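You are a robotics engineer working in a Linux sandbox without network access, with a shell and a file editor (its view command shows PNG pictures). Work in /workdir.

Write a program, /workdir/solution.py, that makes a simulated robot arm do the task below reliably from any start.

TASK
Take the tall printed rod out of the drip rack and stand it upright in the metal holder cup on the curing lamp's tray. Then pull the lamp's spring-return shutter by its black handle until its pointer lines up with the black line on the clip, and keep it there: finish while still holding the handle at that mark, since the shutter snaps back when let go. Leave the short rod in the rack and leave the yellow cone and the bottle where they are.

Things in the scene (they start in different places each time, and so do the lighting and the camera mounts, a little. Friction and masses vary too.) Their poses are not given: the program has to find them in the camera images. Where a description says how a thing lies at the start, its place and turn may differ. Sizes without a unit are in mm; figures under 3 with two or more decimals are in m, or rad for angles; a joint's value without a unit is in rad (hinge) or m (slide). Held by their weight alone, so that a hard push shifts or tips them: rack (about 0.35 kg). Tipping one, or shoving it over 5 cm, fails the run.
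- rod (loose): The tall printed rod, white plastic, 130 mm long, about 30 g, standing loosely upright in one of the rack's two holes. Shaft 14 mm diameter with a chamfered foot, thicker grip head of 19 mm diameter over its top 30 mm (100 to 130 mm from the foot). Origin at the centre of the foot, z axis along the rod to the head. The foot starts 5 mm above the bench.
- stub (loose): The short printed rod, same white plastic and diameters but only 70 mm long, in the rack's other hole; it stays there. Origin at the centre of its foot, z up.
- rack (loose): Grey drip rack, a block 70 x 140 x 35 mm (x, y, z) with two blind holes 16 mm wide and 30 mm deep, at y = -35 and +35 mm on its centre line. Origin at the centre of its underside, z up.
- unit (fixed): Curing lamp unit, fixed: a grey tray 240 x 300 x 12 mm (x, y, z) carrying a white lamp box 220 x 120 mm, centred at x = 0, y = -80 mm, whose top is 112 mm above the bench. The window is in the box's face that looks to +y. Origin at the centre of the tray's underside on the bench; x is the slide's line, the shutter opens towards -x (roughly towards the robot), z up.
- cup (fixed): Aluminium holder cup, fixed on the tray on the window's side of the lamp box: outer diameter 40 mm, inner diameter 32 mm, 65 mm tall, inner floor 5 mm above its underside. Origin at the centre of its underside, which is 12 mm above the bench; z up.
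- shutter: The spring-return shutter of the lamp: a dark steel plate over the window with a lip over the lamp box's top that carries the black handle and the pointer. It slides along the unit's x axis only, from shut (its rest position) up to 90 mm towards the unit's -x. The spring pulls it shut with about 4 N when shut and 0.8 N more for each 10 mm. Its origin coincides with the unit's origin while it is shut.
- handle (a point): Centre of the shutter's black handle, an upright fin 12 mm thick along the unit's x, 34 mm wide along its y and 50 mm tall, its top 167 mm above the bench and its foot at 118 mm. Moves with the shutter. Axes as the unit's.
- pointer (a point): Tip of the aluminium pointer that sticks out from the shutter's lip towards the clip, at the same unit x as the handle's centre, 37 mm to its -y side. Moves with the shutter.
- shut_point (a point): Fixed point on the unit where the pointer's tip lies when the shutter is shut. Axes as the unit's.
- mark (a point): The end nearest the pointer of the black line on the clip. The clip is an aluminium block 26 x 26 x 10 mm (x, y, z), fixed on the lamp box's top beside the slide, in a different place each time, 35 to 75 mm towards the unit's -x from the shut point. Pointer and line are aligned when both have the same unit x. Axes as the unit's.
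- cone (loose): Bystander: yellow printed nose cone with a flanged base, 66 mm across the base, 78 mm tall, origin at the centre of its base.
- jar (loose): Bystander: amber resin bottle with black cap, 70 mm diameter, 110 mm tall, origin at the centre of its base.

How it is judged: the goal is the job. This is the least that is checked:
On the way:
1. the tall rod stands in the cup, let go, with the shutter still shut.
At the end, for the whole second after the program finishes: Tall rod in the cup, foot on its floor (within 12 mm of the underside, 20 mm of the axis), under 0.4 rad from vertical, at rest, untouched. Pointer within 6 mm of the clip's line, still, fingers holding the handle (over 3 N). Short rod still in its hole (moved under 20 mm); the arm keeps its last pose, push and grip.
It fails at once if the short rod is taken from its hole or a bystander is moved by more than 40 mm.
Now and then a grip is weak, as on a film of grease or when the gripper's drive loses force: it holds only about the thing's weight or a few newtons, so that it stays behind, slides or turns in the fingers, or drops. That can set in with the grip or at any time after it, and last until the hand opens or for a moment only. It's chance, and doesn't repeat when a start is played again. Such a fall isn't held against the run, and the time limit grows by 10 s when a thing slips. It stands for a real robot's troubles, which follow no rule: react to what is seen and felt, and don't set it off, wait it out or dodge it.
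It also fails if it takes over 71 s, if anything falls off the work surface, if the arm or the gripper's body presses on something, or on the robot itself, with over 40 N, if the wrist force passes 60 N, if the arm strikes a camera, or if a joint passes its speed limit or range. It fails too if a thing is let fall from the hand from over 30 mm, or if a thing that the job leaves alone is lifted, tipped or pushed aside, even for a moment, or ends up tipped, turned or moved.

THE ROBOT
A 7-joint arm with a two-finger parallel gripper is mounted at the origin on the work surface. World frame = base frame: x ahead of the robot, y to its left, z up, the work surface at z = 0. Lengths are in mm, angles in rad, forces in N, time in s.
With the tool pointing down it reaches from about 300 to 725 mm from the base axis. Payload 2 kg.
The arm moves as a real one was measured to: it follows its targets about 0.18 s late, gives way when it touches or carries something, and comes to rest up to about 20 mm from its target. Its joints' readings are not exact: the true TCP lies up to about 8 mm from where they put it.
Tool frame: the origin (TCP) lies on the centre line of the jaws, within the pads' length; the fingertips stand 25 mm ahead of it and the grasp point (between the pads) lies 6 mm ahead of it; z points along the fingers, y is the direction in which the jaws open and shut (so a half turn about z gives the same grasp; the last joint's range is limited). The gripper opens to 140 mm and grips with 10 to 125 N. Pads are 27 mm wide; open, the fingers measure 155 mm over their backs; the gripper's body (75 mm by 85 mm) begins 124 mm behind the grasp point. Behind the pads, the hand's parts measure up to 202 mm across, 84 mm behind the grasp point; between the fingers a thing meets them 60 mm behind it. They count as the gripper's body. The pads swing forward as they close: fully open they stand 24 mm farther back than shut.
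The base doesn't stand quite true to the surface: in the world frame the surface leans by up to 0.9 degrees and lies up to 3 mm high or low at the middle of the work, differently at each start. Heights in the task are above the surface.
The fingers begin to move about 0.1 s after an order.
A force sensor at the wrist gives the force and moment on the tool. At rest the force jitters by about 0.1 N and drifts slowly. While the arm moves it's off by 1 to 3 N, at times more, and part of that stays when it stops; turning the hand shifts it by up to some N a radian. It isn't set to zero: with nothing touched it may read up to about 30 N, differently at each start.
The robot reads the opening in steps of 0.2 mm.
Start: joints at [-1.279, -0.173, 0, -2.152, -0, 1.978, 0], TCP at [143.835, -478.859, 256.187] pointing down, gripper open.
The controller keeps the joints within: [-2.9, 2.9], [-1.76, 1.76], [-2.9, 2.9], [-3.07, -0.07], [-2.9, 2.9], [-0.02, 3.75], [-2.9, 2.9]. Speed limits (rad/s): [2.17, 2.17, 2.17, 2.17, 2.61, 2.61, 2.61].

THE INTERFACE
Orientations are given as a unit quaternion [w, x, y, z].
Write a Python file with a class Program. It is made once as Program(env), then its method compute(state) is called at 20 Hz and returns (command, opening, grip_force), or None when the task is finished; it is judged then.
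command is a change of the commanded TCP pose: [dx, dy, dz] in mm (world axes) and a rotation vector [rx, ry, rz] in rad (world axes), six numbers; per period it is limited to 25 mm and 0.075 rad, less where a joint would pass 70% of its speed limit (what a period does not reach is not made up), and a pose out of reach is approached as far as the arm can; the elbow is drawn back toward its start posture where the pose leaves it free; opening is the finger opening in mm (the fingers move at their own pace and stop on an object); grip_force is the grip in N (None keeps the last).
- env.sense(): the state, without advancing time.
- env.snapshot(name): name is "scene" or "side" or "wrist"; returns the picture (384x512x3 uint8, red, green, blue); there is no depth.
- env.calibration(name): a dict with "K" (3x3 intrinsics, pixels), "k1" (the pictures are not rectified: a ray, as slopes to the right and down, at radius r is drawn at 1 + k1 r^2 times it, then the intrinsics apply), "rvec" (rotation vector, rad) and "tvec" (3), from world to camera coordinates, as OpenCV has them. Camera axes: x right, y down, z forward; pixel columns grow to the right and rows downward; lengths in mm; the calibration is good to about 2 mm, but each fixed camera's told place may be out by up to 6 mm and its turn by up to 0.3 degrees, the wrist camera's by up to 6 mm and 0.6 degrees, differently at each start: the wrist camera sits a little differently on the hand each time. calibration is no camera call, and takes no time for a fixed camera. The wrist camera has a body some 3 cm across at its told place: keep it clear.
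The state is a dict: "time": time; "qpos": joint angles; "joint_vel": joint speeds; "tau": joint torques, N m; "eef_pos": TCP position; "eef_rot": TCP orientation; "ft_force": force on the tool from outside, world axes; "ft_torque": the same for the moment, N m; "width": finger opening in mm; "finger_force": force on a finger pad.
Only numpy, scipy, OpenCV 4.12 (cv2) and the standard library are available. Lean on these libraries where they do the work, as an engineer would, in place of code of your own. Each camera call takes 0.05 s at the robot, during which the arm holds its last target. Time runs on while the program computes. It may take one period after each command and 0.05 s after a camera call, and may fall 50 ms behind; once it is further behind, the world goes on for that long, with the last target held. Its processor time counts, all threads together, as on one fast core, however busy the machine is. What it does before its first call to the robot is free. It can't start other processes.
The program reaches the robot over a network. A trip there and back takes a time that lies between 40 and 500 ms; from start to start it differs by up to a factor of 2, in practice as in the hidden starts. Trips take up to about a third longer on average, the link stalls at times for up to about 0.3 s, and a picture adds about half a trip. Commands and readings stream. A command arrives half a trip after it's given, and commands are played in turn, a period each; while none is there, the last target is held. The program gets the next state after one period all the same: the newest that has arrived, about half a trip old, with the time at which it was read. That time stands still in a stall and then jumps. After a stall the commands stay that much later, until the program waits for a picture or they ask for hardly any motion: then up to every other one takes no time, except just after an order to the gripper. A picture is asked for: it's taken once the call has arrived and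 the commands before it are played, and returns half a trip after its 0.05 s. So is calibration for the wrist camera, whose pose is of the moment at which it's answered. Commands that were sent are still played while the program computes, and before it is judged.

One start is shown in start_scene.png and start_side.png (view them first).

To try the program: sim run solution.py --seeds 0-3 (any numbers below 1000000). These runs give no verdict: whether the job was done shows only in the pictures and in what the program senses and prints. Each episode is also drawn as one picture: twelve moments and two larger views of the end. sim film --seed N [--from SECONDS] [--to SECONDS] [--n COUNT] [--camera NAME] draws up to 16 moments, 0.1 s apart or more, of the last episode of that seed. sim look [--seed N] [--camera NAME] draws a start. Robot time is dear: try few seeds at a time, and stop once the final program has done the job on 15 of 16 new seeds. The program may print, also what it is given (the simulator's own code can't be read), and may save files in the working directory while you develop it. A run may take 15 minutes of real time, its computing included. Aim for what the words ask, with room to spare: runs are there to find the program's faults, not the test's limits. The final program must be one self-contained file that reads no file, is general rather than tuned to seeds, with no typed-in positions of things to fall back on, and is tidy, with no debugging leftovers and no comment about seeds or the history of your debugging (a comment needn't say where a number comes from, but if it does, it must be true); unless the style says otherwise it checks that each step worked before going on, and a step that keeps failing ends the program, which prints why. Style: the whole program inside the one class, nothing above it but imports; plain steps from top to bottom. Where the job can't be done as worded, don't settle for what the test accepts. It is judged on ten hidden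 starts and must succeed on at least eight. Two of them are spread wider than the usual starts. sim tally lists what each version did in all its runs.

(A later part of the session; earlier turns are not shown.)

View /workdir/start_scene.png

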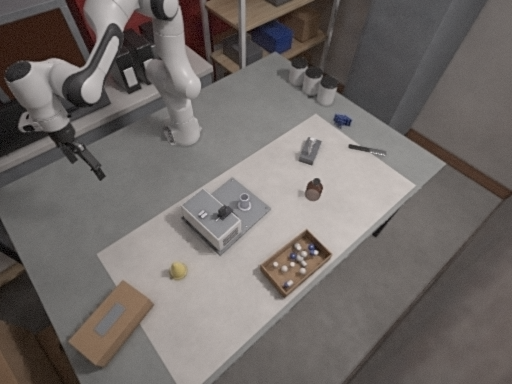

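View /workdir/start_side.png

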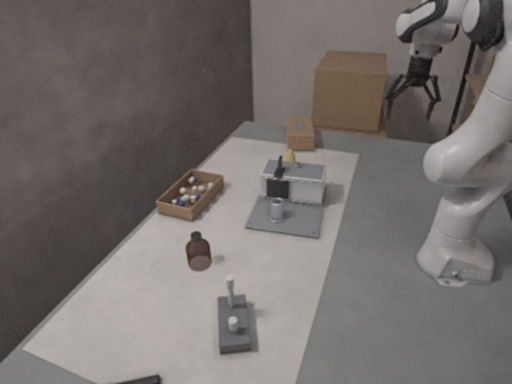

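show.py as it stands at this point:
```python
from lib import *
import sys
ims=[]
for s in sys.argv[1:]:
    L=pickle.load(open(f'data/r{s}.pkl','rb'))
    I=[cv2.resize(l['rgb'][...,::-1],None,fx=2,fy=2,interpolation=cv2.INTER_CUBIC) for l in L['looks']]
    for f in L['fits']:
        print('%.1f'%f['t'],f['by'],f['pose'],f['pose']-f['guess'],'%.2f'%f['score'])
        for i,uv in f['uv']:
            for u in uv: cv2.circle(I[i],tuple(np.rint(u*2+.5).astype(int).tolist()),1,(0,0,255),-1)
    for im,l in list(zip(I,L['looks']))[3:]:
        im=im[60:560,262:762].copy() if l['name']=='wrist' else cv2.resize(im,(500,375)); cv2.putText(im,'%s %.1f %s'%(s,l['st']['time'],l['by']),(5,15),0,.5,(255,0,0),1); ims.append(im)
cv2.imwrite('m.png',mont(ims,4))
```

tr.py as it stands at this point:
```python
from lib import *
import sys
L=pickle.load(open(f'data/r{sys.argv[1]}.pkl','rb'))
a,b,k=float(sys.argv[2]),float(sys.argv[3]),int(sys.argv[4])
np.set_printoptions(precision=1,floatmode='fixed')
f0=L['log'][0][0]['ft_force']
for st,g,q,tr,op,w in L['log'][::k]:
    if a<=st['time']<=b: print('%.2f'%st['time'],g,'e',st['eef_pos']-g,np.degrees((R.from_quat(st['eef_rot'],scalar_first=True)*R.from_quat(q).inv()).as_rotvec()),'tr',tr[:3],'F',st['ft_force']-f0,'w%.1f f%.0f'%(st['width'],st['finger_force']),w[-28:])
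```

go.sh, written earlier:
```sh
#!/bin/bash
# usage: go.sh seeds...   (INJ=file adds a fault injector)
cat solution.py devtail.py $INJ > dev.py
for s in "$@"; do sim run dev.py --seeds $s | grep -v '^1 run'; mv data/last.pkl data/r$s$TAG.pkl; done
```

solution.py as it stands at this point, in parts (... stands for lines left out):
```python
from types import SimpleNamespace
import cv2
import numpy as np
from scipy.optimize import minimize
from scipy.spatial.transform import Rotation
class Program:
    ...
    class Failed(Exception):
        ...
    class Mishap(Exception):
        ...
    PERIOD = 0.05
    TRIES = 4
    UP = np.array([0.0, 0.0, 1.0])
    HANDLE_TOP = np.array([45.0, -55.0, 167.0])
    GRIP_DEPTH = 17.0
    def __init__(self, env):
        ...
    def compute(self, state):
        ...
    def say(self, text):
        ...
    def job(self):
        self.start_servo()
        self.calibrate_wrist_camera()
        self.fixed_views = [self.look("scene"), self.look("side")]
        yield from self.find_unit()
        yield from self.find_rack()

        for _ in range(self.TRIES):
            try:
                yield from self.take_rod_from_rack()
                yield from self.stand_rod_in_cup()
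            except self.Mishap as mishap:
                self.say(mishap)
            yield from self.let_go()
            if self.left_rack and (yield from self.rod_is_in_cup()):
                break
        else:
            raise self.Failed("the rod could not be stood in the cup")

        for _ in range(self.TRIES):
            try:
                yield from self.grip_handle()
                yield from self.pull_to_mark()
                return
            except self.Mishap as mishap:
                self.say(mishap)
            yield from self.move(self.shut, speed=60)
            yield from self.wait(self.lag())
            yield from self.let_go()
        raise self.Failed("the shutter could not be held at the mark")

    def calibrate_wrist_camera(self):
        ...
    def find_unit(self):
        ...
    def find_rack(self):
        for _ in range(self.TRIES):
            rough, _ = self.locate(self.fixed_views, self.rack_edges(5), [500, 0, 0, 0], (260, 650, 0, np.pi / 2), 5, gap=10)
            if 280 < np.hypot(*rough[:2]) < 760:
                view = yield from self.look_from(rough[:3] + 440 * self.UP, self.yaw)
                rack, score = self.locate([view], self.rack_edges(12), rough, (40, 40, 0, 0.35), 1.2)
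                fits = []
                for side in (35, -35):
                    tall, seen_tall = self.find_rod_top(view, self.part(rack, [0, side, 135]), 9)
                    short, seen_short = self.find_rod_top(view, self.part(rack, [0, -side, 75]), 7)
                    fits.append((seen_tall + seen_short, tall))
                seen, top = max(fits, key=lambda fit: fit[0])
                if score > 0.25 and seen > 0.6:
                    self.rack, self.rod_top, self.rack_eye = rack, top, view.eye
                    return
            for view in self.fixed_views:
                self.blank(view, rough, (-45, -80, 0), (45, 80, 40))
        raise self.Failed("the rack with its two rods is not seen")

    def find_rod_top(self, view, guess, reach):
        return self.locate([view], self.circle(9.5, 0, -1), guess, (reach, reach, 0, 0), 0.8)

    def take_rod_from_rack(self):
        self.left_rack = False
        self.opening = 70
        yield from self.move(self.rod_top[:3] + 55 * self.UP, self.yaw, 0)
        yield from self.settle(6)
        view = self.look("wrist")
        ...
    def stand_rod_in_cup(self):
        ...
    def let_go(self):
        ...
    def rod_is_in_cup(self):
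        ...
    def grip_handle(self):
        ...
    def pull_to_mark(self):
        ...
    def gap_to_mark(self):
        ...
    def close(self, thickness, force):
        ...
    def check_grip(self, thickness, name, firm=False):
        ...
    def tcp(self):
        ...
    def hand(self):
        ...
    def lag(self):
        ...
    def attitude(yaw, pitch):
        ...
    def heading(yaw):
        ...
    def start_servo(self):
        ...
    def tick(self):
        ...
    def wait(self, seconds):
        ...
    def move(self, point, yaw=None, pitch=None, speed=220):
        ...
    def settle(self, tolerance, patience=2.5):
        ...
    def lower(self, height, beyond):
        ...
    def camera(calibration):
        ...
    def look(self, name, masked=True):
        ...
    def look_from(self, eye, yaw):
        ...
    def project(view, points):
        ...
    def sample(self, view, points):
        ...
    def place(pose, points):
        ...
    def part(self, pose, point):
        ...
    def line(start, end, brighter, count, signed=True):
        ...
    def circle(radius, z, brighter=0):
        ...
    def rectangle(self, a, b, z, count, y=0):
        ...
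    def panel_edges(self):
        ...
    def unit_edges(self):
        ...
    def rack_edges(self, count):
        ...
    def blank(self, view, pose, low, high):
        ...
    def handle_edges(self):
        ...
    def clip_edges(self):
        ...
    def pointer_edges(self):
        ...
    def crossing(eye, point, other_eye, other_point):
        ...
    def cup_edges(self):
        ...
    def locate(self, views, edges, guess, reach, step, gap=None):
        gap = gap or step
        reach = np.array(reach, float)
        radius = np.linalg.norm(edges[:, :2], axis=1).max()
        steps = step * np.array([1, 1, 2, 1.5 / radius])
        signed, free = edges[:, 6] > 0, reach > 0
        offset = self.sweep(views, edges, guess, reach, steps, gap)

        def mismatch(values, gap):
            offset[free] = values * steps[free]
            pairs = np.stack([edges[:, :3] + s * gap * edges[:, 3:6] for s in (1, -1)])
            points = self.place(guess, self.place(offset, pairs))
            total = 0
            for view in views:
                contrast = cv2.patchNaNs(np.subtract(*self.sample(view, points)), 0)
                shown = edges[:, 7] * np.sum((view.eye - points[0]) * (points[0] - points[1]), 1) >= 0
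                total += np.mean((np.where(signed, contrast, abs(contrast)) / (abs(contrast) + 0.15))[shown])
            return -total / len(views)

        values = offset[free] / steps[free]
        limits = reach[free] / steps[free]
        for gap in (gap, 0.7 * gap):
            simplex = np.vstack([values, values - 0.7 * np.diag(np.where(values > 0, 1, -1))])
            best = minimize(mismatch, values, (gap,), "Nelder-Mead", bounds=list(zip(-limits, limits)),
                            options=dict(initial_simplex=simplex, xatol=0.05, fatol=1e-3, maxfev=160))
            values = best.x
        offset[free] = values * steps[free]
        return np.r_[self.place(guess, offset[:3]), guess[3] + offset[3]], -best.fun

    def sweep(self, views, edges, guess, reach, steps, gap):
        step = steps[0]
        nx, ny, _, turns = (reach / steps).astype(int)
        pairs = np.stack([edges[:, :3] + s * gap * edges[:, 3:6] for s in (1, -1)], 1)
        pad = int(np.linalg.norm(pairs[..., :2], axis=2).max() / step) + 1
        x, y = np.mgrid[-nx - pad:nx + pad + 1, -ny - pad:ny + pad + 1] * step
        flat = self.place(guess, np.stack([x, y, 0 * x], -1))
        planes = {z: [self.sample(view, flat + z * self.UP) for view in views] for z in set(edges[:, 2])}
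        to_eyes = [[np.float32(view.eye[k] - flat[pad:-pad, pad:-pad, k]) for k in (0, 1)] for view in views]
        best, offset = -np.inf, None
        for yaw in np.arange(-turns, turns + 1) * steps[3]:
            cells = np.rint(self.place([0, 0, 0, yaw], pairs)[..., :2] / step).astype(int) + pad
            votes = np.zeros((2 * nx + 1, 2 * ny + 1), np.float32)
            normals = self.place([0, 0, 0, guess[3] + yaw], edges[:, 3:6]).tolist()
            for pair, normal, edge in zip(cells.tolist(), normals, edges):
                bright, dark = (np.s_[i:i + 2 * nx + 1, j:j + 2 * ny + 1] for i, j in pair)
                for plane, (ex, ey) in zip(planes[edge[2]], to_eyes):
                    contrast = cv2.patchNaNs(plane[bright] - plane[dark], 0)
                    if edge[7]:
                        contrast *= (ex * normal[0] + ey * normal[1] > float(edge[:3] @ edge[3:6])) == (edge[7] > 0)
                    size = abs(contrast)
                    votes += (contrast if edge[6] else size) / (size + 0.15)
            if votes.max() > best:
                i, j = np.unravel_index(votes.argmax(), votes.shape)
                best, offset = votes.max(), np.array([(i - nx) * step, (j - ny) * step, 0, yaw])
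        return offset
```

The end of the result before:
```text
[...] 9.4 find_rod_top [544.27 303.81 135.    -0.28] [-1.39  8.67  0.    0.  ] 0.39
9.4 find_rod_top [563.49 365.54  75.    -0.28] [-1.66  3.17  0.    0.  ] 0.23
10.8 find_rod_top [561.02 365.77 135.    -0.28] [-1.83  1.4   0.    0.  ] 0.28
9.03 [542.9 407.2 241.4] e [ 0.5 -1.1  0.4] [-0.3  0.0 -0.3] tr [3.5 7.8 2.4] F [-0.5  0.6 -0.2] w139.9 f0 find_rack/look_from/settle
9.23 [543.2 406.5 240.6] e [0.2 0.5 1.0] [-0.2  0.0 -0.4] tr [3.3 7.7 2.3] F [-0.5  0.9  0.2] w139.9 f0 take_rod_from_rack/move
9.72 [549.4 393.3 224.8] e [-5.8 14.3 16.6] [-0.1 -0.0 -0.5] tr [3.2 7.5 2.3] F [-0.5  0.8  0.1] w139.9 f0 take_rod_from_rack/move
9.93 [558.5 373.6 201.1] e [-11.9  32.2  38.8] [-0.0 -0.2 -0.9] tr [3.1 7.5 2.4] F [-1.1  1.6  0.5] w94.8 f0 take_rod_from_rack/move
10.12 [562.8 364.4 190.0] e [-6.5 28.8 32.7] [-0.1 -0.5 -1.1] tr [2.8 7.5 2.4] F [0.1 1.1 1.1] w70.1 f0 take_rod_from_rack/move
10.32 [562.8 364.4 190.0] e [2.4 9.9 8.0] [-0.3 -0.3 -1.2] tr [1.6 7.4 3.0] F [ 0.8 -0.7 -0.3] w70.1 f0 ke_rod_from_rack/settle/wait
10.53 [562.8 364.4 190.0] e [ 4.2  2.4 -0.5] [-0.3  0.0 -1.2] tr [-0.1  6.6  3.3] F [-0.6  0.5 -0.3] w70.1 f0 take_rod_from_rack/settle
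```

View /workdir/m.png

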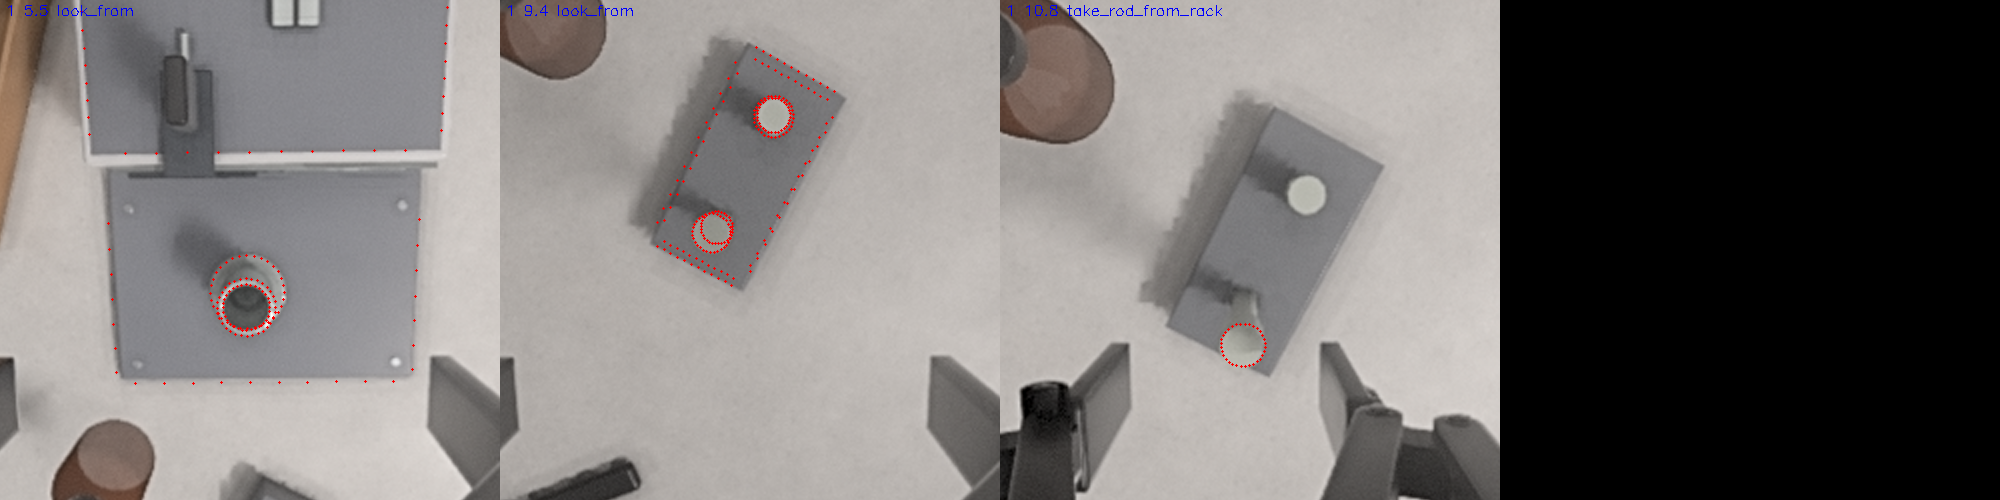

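```bash
cd /workdir; cat > ed.py <<'E'
s=open('solution.py').read()
def rep(a,b):
    global s
    assert s.count(a)==1,(s.count(a),a)
    s=s.replace(a,b)
def fn(name,new):
    global s
    import re
    i=s.index(f"    def {name}("); m=re.search(r"\n    (def |@static|# ----)",s[i:]); j=i+m.start()+1 if m else len(s)
    s=s[:i]+(new.strip('\n')+"\n\n" if new else '')+s[j:]
def save(): open('solution.py','w').write(s.rstrip()+"\n")
E
python3 - <<'E'
from ed import *
rep("/ (abs(contrast) + 0.15))[shown])","/ (abs(contrast) + knee))[shown])")
rep("        signed, free = edges[:, 6] > 0, reach > 0\n","        signed, free = edges[:, 6] > 0, reach > 0\n        knee = np.where(signed, 0.15, 0.06)\n")
rep("votes += (contrast if edge[6] else size) / (size + 0.15)","votes += contrast / (size + 0.15) if edge[6] else size / (size + 0.06)")
rep("rough[:3] + 440 * self.UP, self.yaw","rough[:3] + 440 * self.UP + 15 * self.heading(self.yaw), self.yaw")
fn("take_rod_from_rack",'''
    def sight_rod_top(self, guess):
        view = self.look("wrist")
        top, score = self.locate([view], self.circle(9.5, 0), np.r_[guess, 0], (6, 6, 0, 0), 0.8)
        top = self.crossing(view.eye, top[:3], self.rack_eye, self.rod_top[:3])
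        self.say(f"top {top}")
        return top if score > 0.3 and abs(top[2] - self.rod_top[2]) < 20 else guess

    def take_rod_from_rack(self):
        self.left_rack = False
        self.opening = 70
        yield from self.move(self.rod_top[:3] + 55 * self.UP, self.yaw, 0)
        yield from self.settle(6)
        top = self.sight_rod_top(self.rod_top[:3])
        self.opening = 50
        yield from self.move(top - self.GRIP_DEPTH * self.UP, speed=70)
        yield from self.settle(4)
        grip = self.sight_rod_top(top) - self.GRIP_DEPTH * self.UP
        self.opening = 36
        yield from self.move(grip)
        yield from self.settle((2.5, 1.0, 4))
        yield from self.close(19, 40)
        self.foot = np.array([0, 0, 130 - self.GRIP_DEPTH])
        yield from self.move(grip + 45 * self.UP, speed=35)
        self.check_grip(19, "rod")
        self.left_rack = True
        yield from self.move(grip + 125 * self.UP)
''')
save()
E
./go.sh 1; python3 show.py 1; python3 tr.py 1 11 60 4
```

View /workdir/m.png

```text
seed 1: ran (41.44 s, 0.65 s of it while the program computed)
  peaks (forces smoothed over 0.04 s; joint_speed as a share of its limit): {'wrist_N': 9.31, 'joint_speed': 0.52}
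  printed:
    11.2 s: top [561.19 363.74 141.7 ]
    13.7 s: top [561.37 363.83 146.77]
    25.9 s: touched True 7.8
    36.2 s: gap -61.8
    40.0 s: gap -1.4
    40.0 s: done: the pointer is 1.4 mm from the line
seed 1 drawn, picture: /workdir/pics/film_29_1.png
0.3 calibrate_wrist_camera [ 1.76  4.15 -0.06 -0.  ] [ 1.76  4.15 -0.06 -0.  ] 0.75
0.7 find_unit [610.84  23.33   0.     0.21] [110.84  23.33   0.     0.21] 0.39
5.5 find_unit [615.04  12.95   3.57   0.22] [  4.2  -10.38   3.57   0.  ] 0.57
5.5 find_unit [611.48  89.03  15.57   0.22] [11.61  7.75  0.    0.  ] 0.74
5.5 find_rack [547.51 339.41   0.    -0.24] [ 47.51 339.41   0.    -0.24] 0.67
8.8 find_rack [554.87 329.     0.    -0.29] [  7.36 -10.41   0.    -0.05] 0.38
8.8 find_rod_top [562.79 364.42 135.    -0.29] [-2.02  1.86  0.    0.  ] 0.49
8.8 find_rod_top [543.38 295.98  75.    -0.29] [-1.55  0.54  0.    0.  ] 0.55
8.8 find_rod_top [543.28 305.32 135.    -0.29] [-1.65  9.88  0.    0.  ] 0.35
8.8 find_rod_top [568.54 365.4   75.    -0.29] [3.74 2.84 0.   0.  ] 0.27
11.2 sight_rod_top [561.02 365.55 135.     0.  ] [-1.77  1.13  0.    0.  ] 0.52
13.7 sight_rod_top [561.3  365.82 141.7    0.  ] [0.11 2.08 0.   0.  ] 0.49
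21.0 stand_rod_in_cup [611.63  91.01  15.57   0.22] [0.15 1.98 0.   0.  ] 0.65
29.4 find_rod_top [611.13  93.1  148.57   0.22] [-0.5   2.09  0.    0.  ] 0.55
31.9 grip_handle [612.76  15.54   2.63   0.22] [-2.27  2.59 -0.94  0.  ] 0.43
31.9 grip_handle [669.86 -28.08 169.63   0.22] [1.25 0.33 0.   0.  ] 0.47
36.2 gap_to_mark [612.75  17.68   3.46   0.22] [-0.01  2.15  0.83  0.01] 0.36
36.2 gap_to_mark [620.35 -90.24 125.46   0.22] [-6.38 -1.37  0.    0.  ] 0.75
36.2 gap_to_mark [677.33 -61.98 124.46   0.22] [-0.84 -0.19  0.    0.  ] 0.77
40.0 gap_to_mark [612.13  17.89   1.77   0.23] [-0.63  2.36 -0.86  0.01] 0.35
40.0 gap_to_mark [619.71 -89.99 123.77   0.23] [-6.62 -1.36  0.    0.  ] 0.76
40.0 gap_to_mark [617.72 -75.22 122.77   0.23] [-0.53 -0.12  0.    0.  ] 0.76
11.35 [562.6 364.3 183.1] e [-0.2  0.2  6.9] [-0.0  0.1 -0.1] tr [-4.3  1.2  4.3] F [-0.4  1.1 -0.1] w70.1 f0 take_rod_from_rack/move
11.55 [562.2 364.2 165.4] e [ 0.4  0.5 23.8] [ 0.0  0.0 -0.1] tr [-4.3  1.2  4.3] F [-0.5  0.8  0.7] w50.0 f0 take_rod_from_rack/move
11.75 [561.7 363.9 144.2] e [ 0.3  0.2 36.6] [ 0.1 -0.1 -0.0] tr [-4.3  1.2  4.5] F [-0.4  0.6  0.7] w50.0 f0 take_rod_from_rack/move
11.94 [561.3 363.8 128.6] e [-1.9 -1.4 36.2] [ 0.1 -0.2 -0.0] tr [-4.1  1.3  4.6] F [-0.2  0.5  0.6] w50.0 f0 take_rod_from_rack/move
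12.15 [561.2 363.7 124.7] e [-3.9 -2.6 19.4] [ 0.1 -0.2 -0.0] tr [-3.5  1.7  4.7] F [-0.5  1.1 -0.6] w50.0 f0 ke_rod_from_rack/settle/wait
12.35 [561.2 363.7 124.7] e [-4.5 -3.1  5.4] [-0.0 -0.0  0.0] tr [-1.9  2.7  4.2] F [-0.2  0.7 -0.8] w50.0 f0 ke_rod_from_rack/settle/wait
12.55 [561.2 363.7 124.7] e [-4.3 -3.0  3.1] [-0.0  0.0 -0.0] tr [-0.6  3.7  3.0] F [-0.4  1.1  0.5] w50.0 f0 take_rod_from_rack/settle
12.75 [561.2 363.7 124.7] e [-4.1 -2.8  3.2] [ 0.0 -0.0 -0.0] tr [0.6 4.5 2.1] F [-0.8  0.8  0.4] w50.0 f0 take_rod_from_rack/settle
12.95 [561.2 363.7 124.7] e [-3.9 -2.6  2.9] [ 0.0 -0.0 -0.0] tr [1.9 5.3 1.2] F [-0.6  1.1  0.6] w50.0 f0 take_rod_from_rack/settle
13.15 [561.2 363.7 124.7] e [-3.8 -2.5  1.7] [ 0.0 -0.0 -0.0] tr [3.0 6.1 0.7] F [-0.7  1.1  0.3] w50.0 f0 take_rod_from_rack/settle
13.35 [561.2 363.7 124.7] e [-3.6 -2.4  0.2] [-0.0  0.0 -0.0] tr [4.1 6.8 0.7] F [-0.4  1.0  0.0] w50.0 f0 take_rod_from_rack/settle
13.77 [561.3 363.8 127.2] e [-1.5 -1.0 -2.6] [ 0.1 -0.1 -0.0] tr [4.6 7.1 0.8] F [-0.4  1.0  0.0] w50.0 f0 take_rod_from_rack/move
13.97 [561.4 363.8 129.8] e [-1.0 -0.6 -5.2] [ 0.1 -0.1 -0.0] tr [4.7 7.2 0.8] F [-0.8  1.0 -0.4] w42.2 f0 ke_rod_from_rack/settle/wait
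14.17 [561.4 363.8 129.8] e [ 1.0  0.7 -2.7] [ 0.3 -0.4 -0.0] tr [4.4 7.0 0.6] F [-0.2  0.9  1.0] w36.0 f0 ke_rod_from_rack/settle/wait
14.37 [561.4 363.8 129.8] e [ 2.2  1.5 -1.3] [ 0.4 -0.5 -0.0] tr [3.5 6.4 1.4] F [-0.8  0.9  0.0] w36.0 f0 take_rod_from_rack/settle
14.57 [561.4 363.8 129.8] e [ 2.3  1.5 -1.2] [ 0.4 -0.6 -0.0] tr [2.9 6.0 1.7] F [-0.9  0.9 -0.1] w36.0 f0 take_rod_from_rack/settle
14.77 [561.4 363.8 129.8] e [ 2.4  1.6 -1.0] [ 0.4 -0.6 -0.0] tr [2.1 5.5 2.0] F [-0.6  1.0 -0.1] w36.0 f0 take_rod_from_rack/settle
14.97 [561.4 363.8 129.8] e [ 2.6  1.7 -0.9] [ 0.4 -0.6 -0.0] tr [1.3 4.9 2.3] F [-0.7  0.9 -0.0] w36.0 f0 take_rod_from_rack/settle
15.17 [561.4 363.8 129.8] e [ 2.7  1.8 -0.7] [ 0.4 -0.6 -0.0] tr [0.5 4.4 2.5] F [-0.8  0.8 -0.1] w36.0 f0 take_rod_from_rack/settle
15.37 [561.4 363.8 129.8] e [ 2.0  1.3 -0.5] [ 0.3 -0.5 -0.0] tr [-0.1  4.0  2.7] F [-0.4  0.6 -0.0] w36.0 f0 take_rod_from_rack/settle
15.57 [561.4 363.8 129.8] e [ 1.2  0.8 -0.3] [ 0.2 -0.3 -0.0] tr [-0.5  3.8  2.7] F [-0.7  0.9 -0.2] w36.0 f0 take_rod_from_rack/settle
15.77 [561.4 363.8 129.8] e [ 0.7  0.5 -0.0] [ 0.1 -0.2 -0.0] tr [-0.7  3.7  2.7] F [-0.5  1.1 -0.3] w36.0 f0 take_rod_from_rack/close
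15.97 [561.4 363.8 129.8] e [0.4 0.3 0.0] [ 0.1 -0.1 -0.0] tr [-0.8  3.6  2.7] F [-0.7  1.0  0.0] w34.0 f0 take_rod_from_rack/close
16.17 [561.4 363.8 129.8] e [0.2 0.1 0.1] [ 0.0 -0.1 -0.0] tr [-0.8  3.6  2.7] F [-0.6  1.0 -0.0] w26.1 f0 take_rod_from_rack/close
16.37 [561.4 363.8 129.8] e [0.1 0.1 0.1] [ 0.0 -0.0 -0.0] tr [-0.9  3.5  2.6] F [-0.8  0.8  0.2] w18.3 f5 ake_rod_from_rack/close/wait
16.57 [561.4 363.8 129.8] e [0.0 0.1 0.3] [ 0.0 -0.0  0.0] tr [-0.9  3.5  2.5] F [-0.8  0.9  0.1] w16.1 f39 ake_rod_from_rack/close/wait
16.77 [561.4 363.8 129.9] e [0.0 0.1 0.1] [ 0.0 -0.0 -0.0] tr [-0.9  3.5  2.4] F [-0.8  0.8  0.2] w16.1 f39 take_rod_from_rack/move
16.97 [561.4 363.8 133.8] e [ 0.1  0.1 -3.7] [ 0.0 -0.0 -0.0] tr [-0.9  3.4  2.3] F [-0.6  0.9  0.3] w16.1 f39 take_rod_from_rack/move
17.17 [561.4 363.8 141.8] e [ -0.1  -0.1 -11.5] [-0.0  0.0 -0.0] tr [-0.9  3.4  2.2] F [-0.6  1.0 -0.5] w16.1 f39 take_rod_from_rack/move
17.37 [561.4 363.8 152.3] e [  0.3   0.0 -18.9] [-0.1  0.1 -0.0] tr [-0.9  3.5  2.3] F [-0.6  0.4 -1.2] w16.1 f39 take_rod_from_rack/move
17.56 [561.4 363.8 162.7] e [  1.4   0.8 -23.1] [-0.2  0.2 -0.0] tr [-1.1  3.3  2.6] F [-0.8  1.1 -0.9] w16.1 f39 take_rod_from_rack/move
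17.77 [561.4 363.8 170.8] e [  2.1   1.1 -22.9] [-0.3  0.4 -0.0] tr [-1.5  3.1  3.3] F [-1.5  0.6 -0.6] w16.1 f39 take_rod_from_rack/move
17.97 [561.4 363.8 174.6] e [  2.5   1.3 -16.8] [-0.3  0.4 -0.0] tr [-2.1  2.8  4.6] F [-0.3  1.0 -0.6] w16.1 f39 take_rod_from_rack/move
18.17 [561.4 363.8 183.5] e [  4.1   2.7 -16.1] [-0.0 -0.0 -0.0] tr [-3.3  2.0  5.5] F [-0.8  1.0 -0.0] w16.1 f39 take_rod_from_rack/move
18.37 [561.4 363.8 214.8] e [  3.5   2.4 -42.5] [ 0.0 -0.1 -0.0] tr [-3.7  1.8  5.7] F [-0.2  0.8 -0.8] w16.1 f39 take_rod_from_rack/move
18.57 [561.4 363.8 246.0] e [  1.9   1.1 -60.2] [-0.2  0.2 -0.0] tr [-3.7  1.7  5.7] F [-1.6  0.3 -0.9] w16.1 f39 take_rod_from_rack/move
18.77 [561.5 362.8 254.7] e [  1.3   1.5 -34.2] [-0.2  0.2 -0.1] tr [-3.8  1.7  5.4] F [-1.1  1.5  0.4] w16.1 f39 stand_rod_in_cup/move
18.97 [565.8 339.0 253.6] e [-3.3 25.5 -1.9] [ 0.0 -0.1 -0.1] tr [-4.0  1.6  4.4] F [-1.0  1.3  0.9] w16.1 f39 stand_rod_in_cup/move
19.17 [574.5 289.6 251.3] e [-9.5 70.8  5.5] [ 0.0 -0.3  0.0] tr [-4.1  1.6  4.3] F [-1.8  0.9  0.2] w16.1 f39 stand_rod_in_cup/move
19.37 [585.4 227.8 248.4] e [-11.7 104.0   3.3] [-0.8  0.2  0.3] tr [-4.2  1.7  4.3] F [-0.8  1.4 -0.5] w16.1 f39 stand_rod_in_cup/move
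19.57 [595.6 170.3 245.8] e [-10.8 102.1   3.1] [-1.3  1.2  0.3] tr [-4.3  1.8  4.3] F [-0.4  1.2 -1.2] w16.1 f39 stand_rod_in_cup/move
19.77 [602.3 132.4 244.0] e [-6.8 72.2  4.4] [-1.2  1.5  0.1] tr [-4.4  2.0  4.3] F [ 0.9 -0.9  0.1] w16.1 f39 stand_rod_in_cup/move
19.97 [603.9 123.2 243.6] e [-2.7 26.4  3.3] [-1.1  1.7 -0.0] tr [-4.7  2.4  4.3] F [-0.2  0.2  0.1] w16.1 f39 stand_rod_in_cup/settle/wait
20.17 [603.9 123.2 243.6] e [-0.7 -1.9  1.3] [-1.0  1.8 -0.1] tr [-5.0  5.3  4.1] F [-0.4 -0.1  0.1] w16.1 f39 stand_rod_in_cup/settle/wait
20.37 [603.9 123.2 243.6] e [-0.8 -3.3  0.4] [-0.9  1.6 -0.0] tr [-4.5  6.2  3.9] F [-0.5  0.5 -0.1] w16.1 f39 stand_rod_in_cup/settle
20.57 [603.9 123.2 243.6] e [-0.2  1.7 -0.3] [-0.6  1.0  0.4] tr [-4.5  5.0  4.1] F [-0.6  0.8 -0.4] w16.1 f39 stand_rod_in_cup/settle
20.77 [604.0 122.7 243.4] e [-0.6  3.0 -0.1] [-0.4  0.6  0.4] tr [-4.3  4.6  4.1] F [-0.6  0.8 -0.2] w16.1 f39 stand_rod_in_cup/move
21.18 [606.4 112.8 238.7] e [-3.9 10.7  5.2] [-0.2  0.3  0.2] tr [-3.8  4.8  3.9] F [-0.6  0.8 -0.5] w16.1 f39 stand_rod_in_cup/move
21.38 [610.0  98.0 231.8] e [-6.8 24.0 11.0] [-0.2  0.2  0.0] tr [-3.7  4.7  3.9] F [-0.7  1.1 -0.2] w16.1 f39 stand_rod_in_cup/move
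21.58 [611.6  91.0 228.6] e [-6.2 19.0  9.6] [-0.1  0.1 -0.1] tr [-3.6  5.0  4.0] F [-1.1  0.9 -0.2] w16.1 f39 stand_rod_in_cup/move
21.78 [611.6  91.0 228.6] e [-4.5  3.6  4.2] [-0.0  0.1 -0.2] tr [-2.9  6.1  3.8] F [-0.4  0.4 -0.4] w16.1 f39 stand_rod_in_cup/settle/wait
21.98 [611.6  91.0 228.6] e [-4.2 -1.0  2.5] [ 0.0  0.2 -0.3] tr [-1.3  6.4  2.8] F [-0.8  0.5 -0.3] w16.1 f39 stand_rod_in_cup/settle
22.18 [611.6  91.0 228.6] e [-4.0  2.4  2.6] [0.1 0.1 0.0] tr [-0.1  5.3  2.1] F [-0.6  1.3 -0.3] w16.1 f39 stand_rod_in_cup/settle
22.38 [611.6  91.0 228.6] e [-3.6  3.1  2.7] [ 0.2 -0.0  0.1] tr [1.0 4.2 1.2] F [-0.6  0.8 -0.2] w16.1 f39 stand_rod_in_cup/settle
22.58 [611.6  91.0 228.6] e [-3.1  1.6  2.3] [ 0.2 -0.0 -0.1] tr [2.0 3.9 0.5] F [-0.3  1.1  0.1] w16.1 f39 stand_rod_in_cup/settle
22.78 [611.6  91.0 228.6] e [-2.6  0.8  1.1] [ 0.2 -0.0 -0.2] tr [2.7 3.7 0.2] F [-0.6  1.0 -0.0] w16.1 f39 stand_rod_in_cup/settle
22.98 [611.6  91.0 228.6] e [-2.3  1.2 -0.1] [ 0.3  0.0 -0.1] tr [3.4 3.3 0.3] F [-0.4  1.0  0.0] w16.1 f39 stand_rod_in_cup/settle
23.41 [611.6  91.0 221.8] e [-2.2  1.4  6.1] [ 0.4  0.0 -0.1] tr [4.0 2.9 0.4] F [-0.7  1.0 -0.1] w16.1 f39 stand_rod_in_cup/lower
23.61 [611.6  91.0 212.8] e [-1.6  1.5 14.6] [ 0.4 -0.0 -0.1] tr [4.4 2.6 0.4] F [-0.8  0.9  0.3] w16.1 f39 stand_rod_in_cup/lower
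23.80 [611.6  91.0 203.8] e [ 0.7  1.9 17.7] [ 0.4 -0.1 -0.1] tr [4.3 2.3 0.4] F [-0.3  0.4  0.1] w16.1 f39 stand_rod_in_cup/lower
24.01 [611.6  91.0 194.8] e [ 1.7  1.9 15.7] [ 0.4 -0.0 -0.1] tr [3.9 1.9 0.4] F [-0.4  1.7 -0.3] w16.1 f39 stand_rod_in_cup/lower
24.21 [611.6  91.0 185.8] e [ 1.7  1.8 15.3] [ 0.4  0.0 -0.1] tr [3.6 1.6 0.4] F [-0.7  0.7  0.3] w16.1 f39 stand_rod_in_cup/lower
24.41 [611.6  91.0 176.8] e [ 1.3  1.8 15.6] [ 0.4  0.0 -0.1] tr [3.4 1.2 0.4] F [-0.4  1.1 -0.5] w16.1 f39 stand_rod_in_cup/lower
24.61 [611.6  91.0 167.8] e [ 0.8  1.7 15.8] [ 0.4  0.0 -0.1] tr [3.2 0.9 0.4] F [-0.4  1.1 -0.2] w16.1 f39 stand_rod_in_cup/lower
24.81 [611.6  91.0 158.8] e [ 0.5  1.7 15.8] [ 0.4  0.0 -0.1] tr [3.1 0.6 0.4] F [-0.1  1.2 -0.4] w16.1 f39 stand_rod_in_cup/lower
25.01 [611.6  91.0 149.8] e [ 0.2  1.6 15.7] [ 0.4  0.0 -0.1] tr [3.1 0.3 0.4] F [-0.1  0.5 -0.2] w16.1 f39 stand_rod_in_cup/lower
25.21 [611.6  91.0 143.5] e [ 0.1  1.6 13.1] [ 0.4  0.0 -0.1] tr [ 3.0 -0.0  0.4] F [-0.5  0.8  0.1] w16.1 f39 stand_rod_in_cup/lower
25.41 [611.6  91.0 139.9] e [-0.1  1.5  7.8] [ 0.4  0.0 -0.1] tr [ 3.1 -0.4  0.4] F [-0.4  0.8 -0.2] w16.1 f39 stand_rod_in_cup/lower
25.61 [611.6  91.0 136.3] e [-0.2  1.2  5.9] [ 0.3  0.1 -0.1] tr [ 3.1 -0.8  0.4] F [-0.4  1.1 -0.3] w16.1 f39 stand_rod_in_cup/lower
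25.81 [611.6  91.0 142.4] e [ 0.2  1.1 -1.0] [ 0.2  0.0 -0.0] tr [ 3.0 -1.1  0.4] F [-1.1  1.2  2.5] w16.1 f39 stand_rod_in_cup/lower/wait
26.23 [611.6  91.0 142.4] e [ 0.2  1.2 -1.0] [0.2 0.0 0.1] tr [ 3.0 -1.5  0.4] F [-1.1  1.1  3.0] w16.1 f39 let_go/wait
26.43 [611.6  91.0 142.4] e [ 0.3  0.5 -1.1] [ 0.1 -0.0  0.1] tr [ 2.9 -1.7  0.4] F [-0.7  0.9 -0.1] w48.8 f0 let_go/wait
26.62 [611.6  91.0 142.4] e [ 0.4 -0.2 -1.1] [ 0.1 -0.0  0.1] tr [ 2.7 -1.5  0.4] F [-0.6  1.0  0.1] w59.9 f0 let_go/wait
26.82 [611.6  91.0 158.0] e [  0.4  -0.2 -16.6] [ 0.0 -0.0  0.1] tr [ 2.6 -1.4  0.9] F [-0.7  0.9 -0.0] w59.9 f0 let_go/move
27.02 [611.6  91.0 192.9] e [  0.5   0.1 -51.3] [ 0.0 -0.0  0.2] tr [ 2.6 -1.5  0.9] F [-0.7  1.1 -0.4] w59.9 f0 let_go/move
27.22 [611.6  91.0 220.9] e [  5.3   1.0 -65.8] [ 0.2 -0.9  0.2] tr [ 2.5 -1.5  1.0] F [-0.3  1.0 -0.6] w59.9 f0 let_go/move
27.43 [614.7  93.8 225.4] e [  3.6  -1.1 -32.0] [ 0.3 -1.2  0.3] tr [ 2.0 -1.6  1.0] F [-0.2  0.9  0.7] w59.9 f0 rod_is_in_cup/look_from/move
27.62 [637.3 113.9 228.0] e [-19.4 -21.1  -6.8] [ 0.4 -1.6  0.3] tr [ 1.1 -1.8  0.8] F [-0.3  0.7  1.4] w59.9 f0 rod_is_in_cup/look_from/move
27.82 [672.0 144.8 232.0] e [-51.8 -46.4  -5.8] [ 0.5 -1.5  0.7] tr [ 0.9 -1.9  0.8] F [-2.3  0.1  0.6] w59.9 f0 rod_is_in_cup/look_from/move
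28.02 [702.4 171.9 235.5] e [-63.4 -52.7  -3.8] [ 0.7 -1.3  1.5] tr [ 0.9 -2.0  0.8] F [-1.1  1.3  0.1] w59.9 f0 rod_is_in_cup/look_from/move
28.23 [714.4 182.6 236.9] e [-43.7 -32.3  -0.4] [ 0.7 -1.1  1.6] tr [ 0.9 -2.2  0.6] F [0.4 1.9 1.5] w59.9 f0 rod_is_in_cup/look_from/move
28.43 [714.4 182.6 236.9] e [-16.1  -7.6  -1.3] [ 0.6 -0.9  1.7] tr [ 1.5 -2.7  0.5] F [0.1 0.9 0.5] w59.9 f0 in_cup/look_from/settle/wait
28.62 [714.4 182.6 236.9] e [-2.4 -0.5 -6.0] [ 0.5 -0.7  1.7] tr [ 2.8 -2.6  2.8] F [-0.3  0.5 -0.6] w59.9 f0 d_is_in_cup/look_from/settle
28.82 [714.4 182.6 236.9] e [ 0.0 -0.4 -4.4] [ 0.4 -0.5  1.2] tr [ 2.1 -2.3  4.4] F [-0.6  1.1 -0.2] w59.9 f0 d_is_in_cup/look_from/settle
29.02 [714.4 182.6 236.9] e [ 0.8 -0.3  0.6] [ 0.4 -0.3  0.7] tr [ 2.1 -2.4  3.5] F [-0.3  1.0  0.2] w59.9 f0 d_is_in_cup/look_from/settle
29.23 [714.2 181.6 236.9] e [1.6 0.8 1.8] [ 0.4 -0.3  0.4] tr [ 1.6 -2.2  3.2] F [-0.9  1.3 -0.2] w59.9 f0 grip_handle/move
29.64 [709.6 158.6 235.7] e [ 6.4 23.6  0.8] [ 0.3 -0.1  0.2] tr [ 1.2 -2.1  3.6] F [-0.5  1.0  0.0] w59.9 f0 grip_handle/move
29.84 [700.0 111.6 233.2] e [17.0 66.5  3.2] [ 0.0 -0.1 -0.1] tr [ 1.2 -2.1  3.6] F [-0.1  1.6  0.5] w70.1 f0 grip_handle/move
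30.04 [688.2  54.1 230.1] e [27.4 97.0  2.6] [-0.7  0.4 -1.2] tr [ 1.1 -2.0  3.6] F [0.6 3.1 0.2] w70.1 f0 grip_handle/move
30.24 [677.8   2.9 227.4] e [33.5 91.5  2.5] [-1.1  0.5 -1.5] tr [ 1.0 -1.9  3.7] F [-0.2  1.7  0.7] w70.1 f0 grip_handle/move
30.44 [671.7 -27.0 225.8] e [27.3 56.5  3.5] [-1.5  0.7 -1.6] tr [ 0.8 -1.6  3.7] F [1.1 0.2 1.1] w70.1 f0 grip_handle/move
30.64 [670.9 -31.0 225.6] e [13.8 12.1  2.4] [-1.7  0.9 -1.6] tr [ 0.4 -0.9  3.7] F [-0.5  0.1  1.1] w70.1 f0 grip_handle/settle/wait
30.84 [670.9 -31.0 225.6] e [ 5.3 -7.4  1.0] [-1.7  1.1 -1.6] tr [-1.2  3.3  3.4] F [-1.0 -0.4  0.2] w70.1 f0 grip_handle/settle/wait
31.04 [670.9 -31.0 225.6] e [ 3.3 -5.7  0.0] [-1.5  1.0 -1.4] tr [-2.2  4.6  3.4] F [-0.6  0.8 -0.0] w70.1 f0 grip_handle/settle
31.24 [670.9 -31.0 225.6] e [ 2.7 -0.9 -1.0] [-1.1  0.6 -0.8] tr [-2.9  4.2  3.8] F [-0.6  1.2  0.3] w70.1 f0 grip_handle/settle
31.44 [670.9 -31.0 225.6] e [ 1.1  0.5 -0.6] [-0.8  0.4 -0.4] tr [-3.3  4.2  4.0] F [-0.6  0.9  0.5] w70.1 f0 grip_handle/settle
31.64 [670.9 -31.0 225.6] e [-0.0  0.4  0.1] [-0.6  0.3 -0.2] tr [-3.1  4.0  3.9] F [-0.4  0.9  0.0] w70.1 f0 grip_handle/settle
32.06 [670.8 -30.7 218.8] e [-0.4 -0.6  6.6] [-0.2  0.1 -0.1] tr [-2.9  4.2  4.0] F [-0.5  0.8 -0.0] w70.1 f0 grip_handle/move
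32.26 [670.5 -29.9 201.4] e [ 0.1 -0.9 23.1] [-0.2  0.1 -0.1] tr [-2.9  4.2  4.1] F [-1.1  0.9  0.5] w50.0 f0 grip_handle/move
32.46 [670.2 -28.9 180.8] e [ 0.4 -0.9 35.2] [-0.1 -0.1  0.0] tr [-2.9  4.2  4.3] F [-0.8  1.4  0.7] w50.0 f0 grip_handle/move
32.66 [669.9 -28.3 165.5] e [-1.7 -0.6 33.2] [-0.1 -0.2  0.1] tr [-2.7  4.1  4.5] F [-0.4  0.8 -0.1] w50.0 f0 grip_handle/move
32.86 [669.9 -28.1 161.6] e [-4.2  0.3 18.3] [-0.0 -0.1  0.1] tr [-2.1  3.9  4.7] F [-0.8  1.3  0.8] w50.0 f0 grip_handle/settle/wait
33.06 [669.9 -28.1 161.6] e [-5.4  0.9  5.4] [0.0 0.0 0.2] tr [-0.2  3.5  4.2] F [-1.1  0.8 -0.3] w50.0 f0 grip_handle/settle/wait
33.26 [669.9 -28.1 161.6] e [-5.3  0.8  3.3] [0.0 0.1 0.2] tr [1.5 3.3 2.8] F [-0.4  0.9  0.5] w30.0 f0 grip_handle/settle
33.46 [669.9 -28.1 161.6] e [-4.8  0.5  3.4] [ 0.1 -0.0  0.1] tr [2.9 3.2 1.9] F [-0.6  0.9  0.2] w30.0 f0 grip_handle/settle
33.66 [669.9 -28.1 161.6] e [-4.4  0.6  2.7] [ 0.1 -0.0  0.1] tr [4.2 3.0 1.1] F [-0.5  1.2  0.3] w30.0 f0 grip_handle/settle
33.86 [669.9 -28.1 161.6] e [-4.2  0.7  1.1] [ 0.1 -0.0  0.1] tr [5.5 2.8 0.8] F [-0.6  1.1  0.2] w30.0 f0 grip_handle/settle
34.06 [669.9 -28.1 161.6] e [-3.9  0.8 -0.2] [0.2 0.0 0.1] tr [6.7 2.5 1.0] F [-0.5  0.8  0.1] w30.0 f0 grip_handle/settle
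34.26 [669.9 -28.1 161.6] e [-3.7  0.8 -0.7] [0.2 0.0 0.1] tr [7.9 2.3 1.2] F [-0.7  0.8  0.2] w30.0 f0 grip_handle/settle
34.46 [669.9 -28.1 161.6] e [-2.5  0.8 -0.4] [ 0.2 -0.1  0.1] tr [8.6 2.0 1.3] F [-0.7  0.9  0.1] w30.0 f0 grip_handle/settle
34.66 [669.9 -28.1 161.6] e [-1.0  0.8 -0.2] [ 0.2 -0.2  0.1] tr [8.8 1.8 1.4] F [-0.5  0.9  0.2] w30.0 f0 grip_handle/settle
34.86 [669.9 -28.1 161.6] e [ 0.1  0.7 -0.3] [ 0.2 -0.2  0.1] tr [8.7 1.6 1.5] F [-0.5  0.7 -0.1] w30.0 f0 grip_handle/settle
35.06 [669.9 -28.1 161.6] e [ 0.8  0.7 -0.5] [ 0.2 -0.3  0.1] tr [8.4 1.3 1.6] F [-0.5  0.9 -0.1] w30.0 f0 grip_handle/close
35.26 [669.9 -28.1 161.6] e [ 1.2  0.7 -0.4] [ 0.2 -0.3  0.1] tr [8.0 1.1 1.8] F [-0.7  0.9  0.1] w26.1 f0 grip_handle/close
35.46 [669.9 -28.1 161.6] e [ 1.4  0.7 -0.3] [ 0.2 -0.3  0.1] tr [7.6 0.9 1.8] F [-0.6  1.0  0.2] w18.1 f0 grip_handle/close
35.66 [669.9 -28.1 161.6] e [ 0.5  0.5 -0.2] [ 0.2 -0.1  0.1] tr [7.5 0.8 1.9] F [-1.9 -0.1  5.4] w11.1 f29 grip_handle/close/wait
35.86 [669.9 -28.1 161.6] e [ 0.5  0.5 -0.0] [ 0.2 -0.1  0.1] tr [7.3 0.6 1.9] F [-2.4  0.4  2.9] w10.0 f60 grip_handle/close/wait
36.27 [669.4 -28.2 161.6] e [ 1.0  0.6 -0.1] [ 0.2 -0.1  0.1] tr [7.1 0.5 1.9] F [-2.3  0.5  2.9] w10.0 f60 pull_to_mark/move
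36.48 [665.6 -29.0 161.6] e [ 4.7  1.4 -0.0] [ 0.2 -0.1  0.1] tr [7.0 0.5 1.9] F [-2.3  0.6  2.9] w10.0 f60 pull_to_mark/move
36.67 [658.6 -30.6 161.6] e [11.8  3.0 -0.1] [ 0.2 -0.1  0.1] tr [6.7 0.4 1.9] F [-2.2  0.7  3.0] w10.0 f60 pull_to_mark/move
36.88 [649.2 -32.7 161.6] e [21.1  5.0 -0.1] [ 0.2 -0.1  0.1] tr [5.9 0.2 1.9] F [-1.9  1.5  3.6] w10.0 f60 pull_to_mark/move
37.08 [638.6 -35.0 161.6] e [31.3  7.2 -0.1] [ 0.2 -0.2  0.1] tr [ 4.1 -0.2  1.9] F [3.9 2.3 1.8] w10.0 f59 pull_to_mark/move
37.27 [628.2 -37.3 161.6] e [37.1  8.5 -0.1] [ 0.2 -0.3  0.1] tr [ 1.4 -0.8  1.9] F [4.7 2.9 2.0] w10.0 f59 pull_to_mark/move
37.48 [619.3 -39.3 161.6] e [35.9  8.3  0.0] [ 0.3 -0.4  0.1] tr [-1.4 -1.4  1.9] F [6.3 3.1 1.5] w10.0 f59 pull_to_mark/move
37.67 [613.1 -40.7 161.6] e [30.8  7.2  0.1] [ 0.3 -0.5  0.1] tr [-4.6 -2.1  1.9] F [6.8 3.4 1.0] w10.0 f59 pull_to_mark/move
37.88 [610.2 -41.3 161.6] e [23.4  5.6  0.2] [ 0.3 -0.5  0.1] tr [-8.5 -3.0  1.9] F [7.4 2.6 1.0] w10.0 f59 pull_to_mark/move
38.08 [610.1 -41.3 161.6] e [15.2  3.8  0.3] [ 0.3 -0.6  0.1] tr [-12.4  -3.8   1.9] F [7.2 3.3 0.2] w10.0 f60 pull_to_mark/settle/wait
38.27 [610.1 -41.3 161.6] e [9.4 2.5 0.4] [ 0.3 -0.7  0.1] tr [-15.2  -4.4   1.9] F [8.9 2.7 0.4] w10.0 f60 pull_to_mark/settle
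38.48 [610.1 -41.3 161.6] e [5.8 1.7 0.4] [ 0.3 -0.7  0.1] tr [-16.7  -4.8   1.9] F [8.4 2.8 0.5] w10.0 f60 pull_to_mark/settle
38.67 [610.1 -41.3 161.6] e [3.5 1.2 0.4] [ 0.3 -0.7  0.1] tr [-17.7  -5.0   1.9] F [8.6 2.9 0.3] w10.0 f60 pull_to_mark/settle
38.88 [610.1 -41.3 161.6] e [2.1 0.9 0.5] [ 0.3 -0.7  0.1] tr [-18.3  -5.2   1.9] F [8.6 2.6 0.4] w10.0 f60 pull_to_mark/settle
39.08 [610.1 -41.3 161.6] e [1.2 0.7 0.4] [ 0.3 -0.7  0.1] tr [-18.7  -5.2   1.9] F [8.5 2.8 0.5] w10.0 f60 pull_to_mark/settle
39.27 [610.1 -41.3 161.6] e [0.7 0.6 0.4] [ 0.3 -0.7  0.1] tr [-18.8  -5.3   1.9] F [8.5 2.9 0.5] w10.0 f60 pull_to_mark/wait
39.48 [610.1 -41.3 161.6] e [0.4 0.5 0.4] [ 0.3 -0.7  0.1] tr [-18.8  -5.3   1.9] F [8.7 2.9 0.3] w10.0 f60 pull_to_mark/wait
39.67 [610.1 -41.3 161.6] e [0.3 0.5 0.4] [ 0.4 -0.7  0.1] tr [-18.8  -5.3   1.9] F [8.6 2.9 0.6] w10.0 f60 pull_to_mark/wait
```

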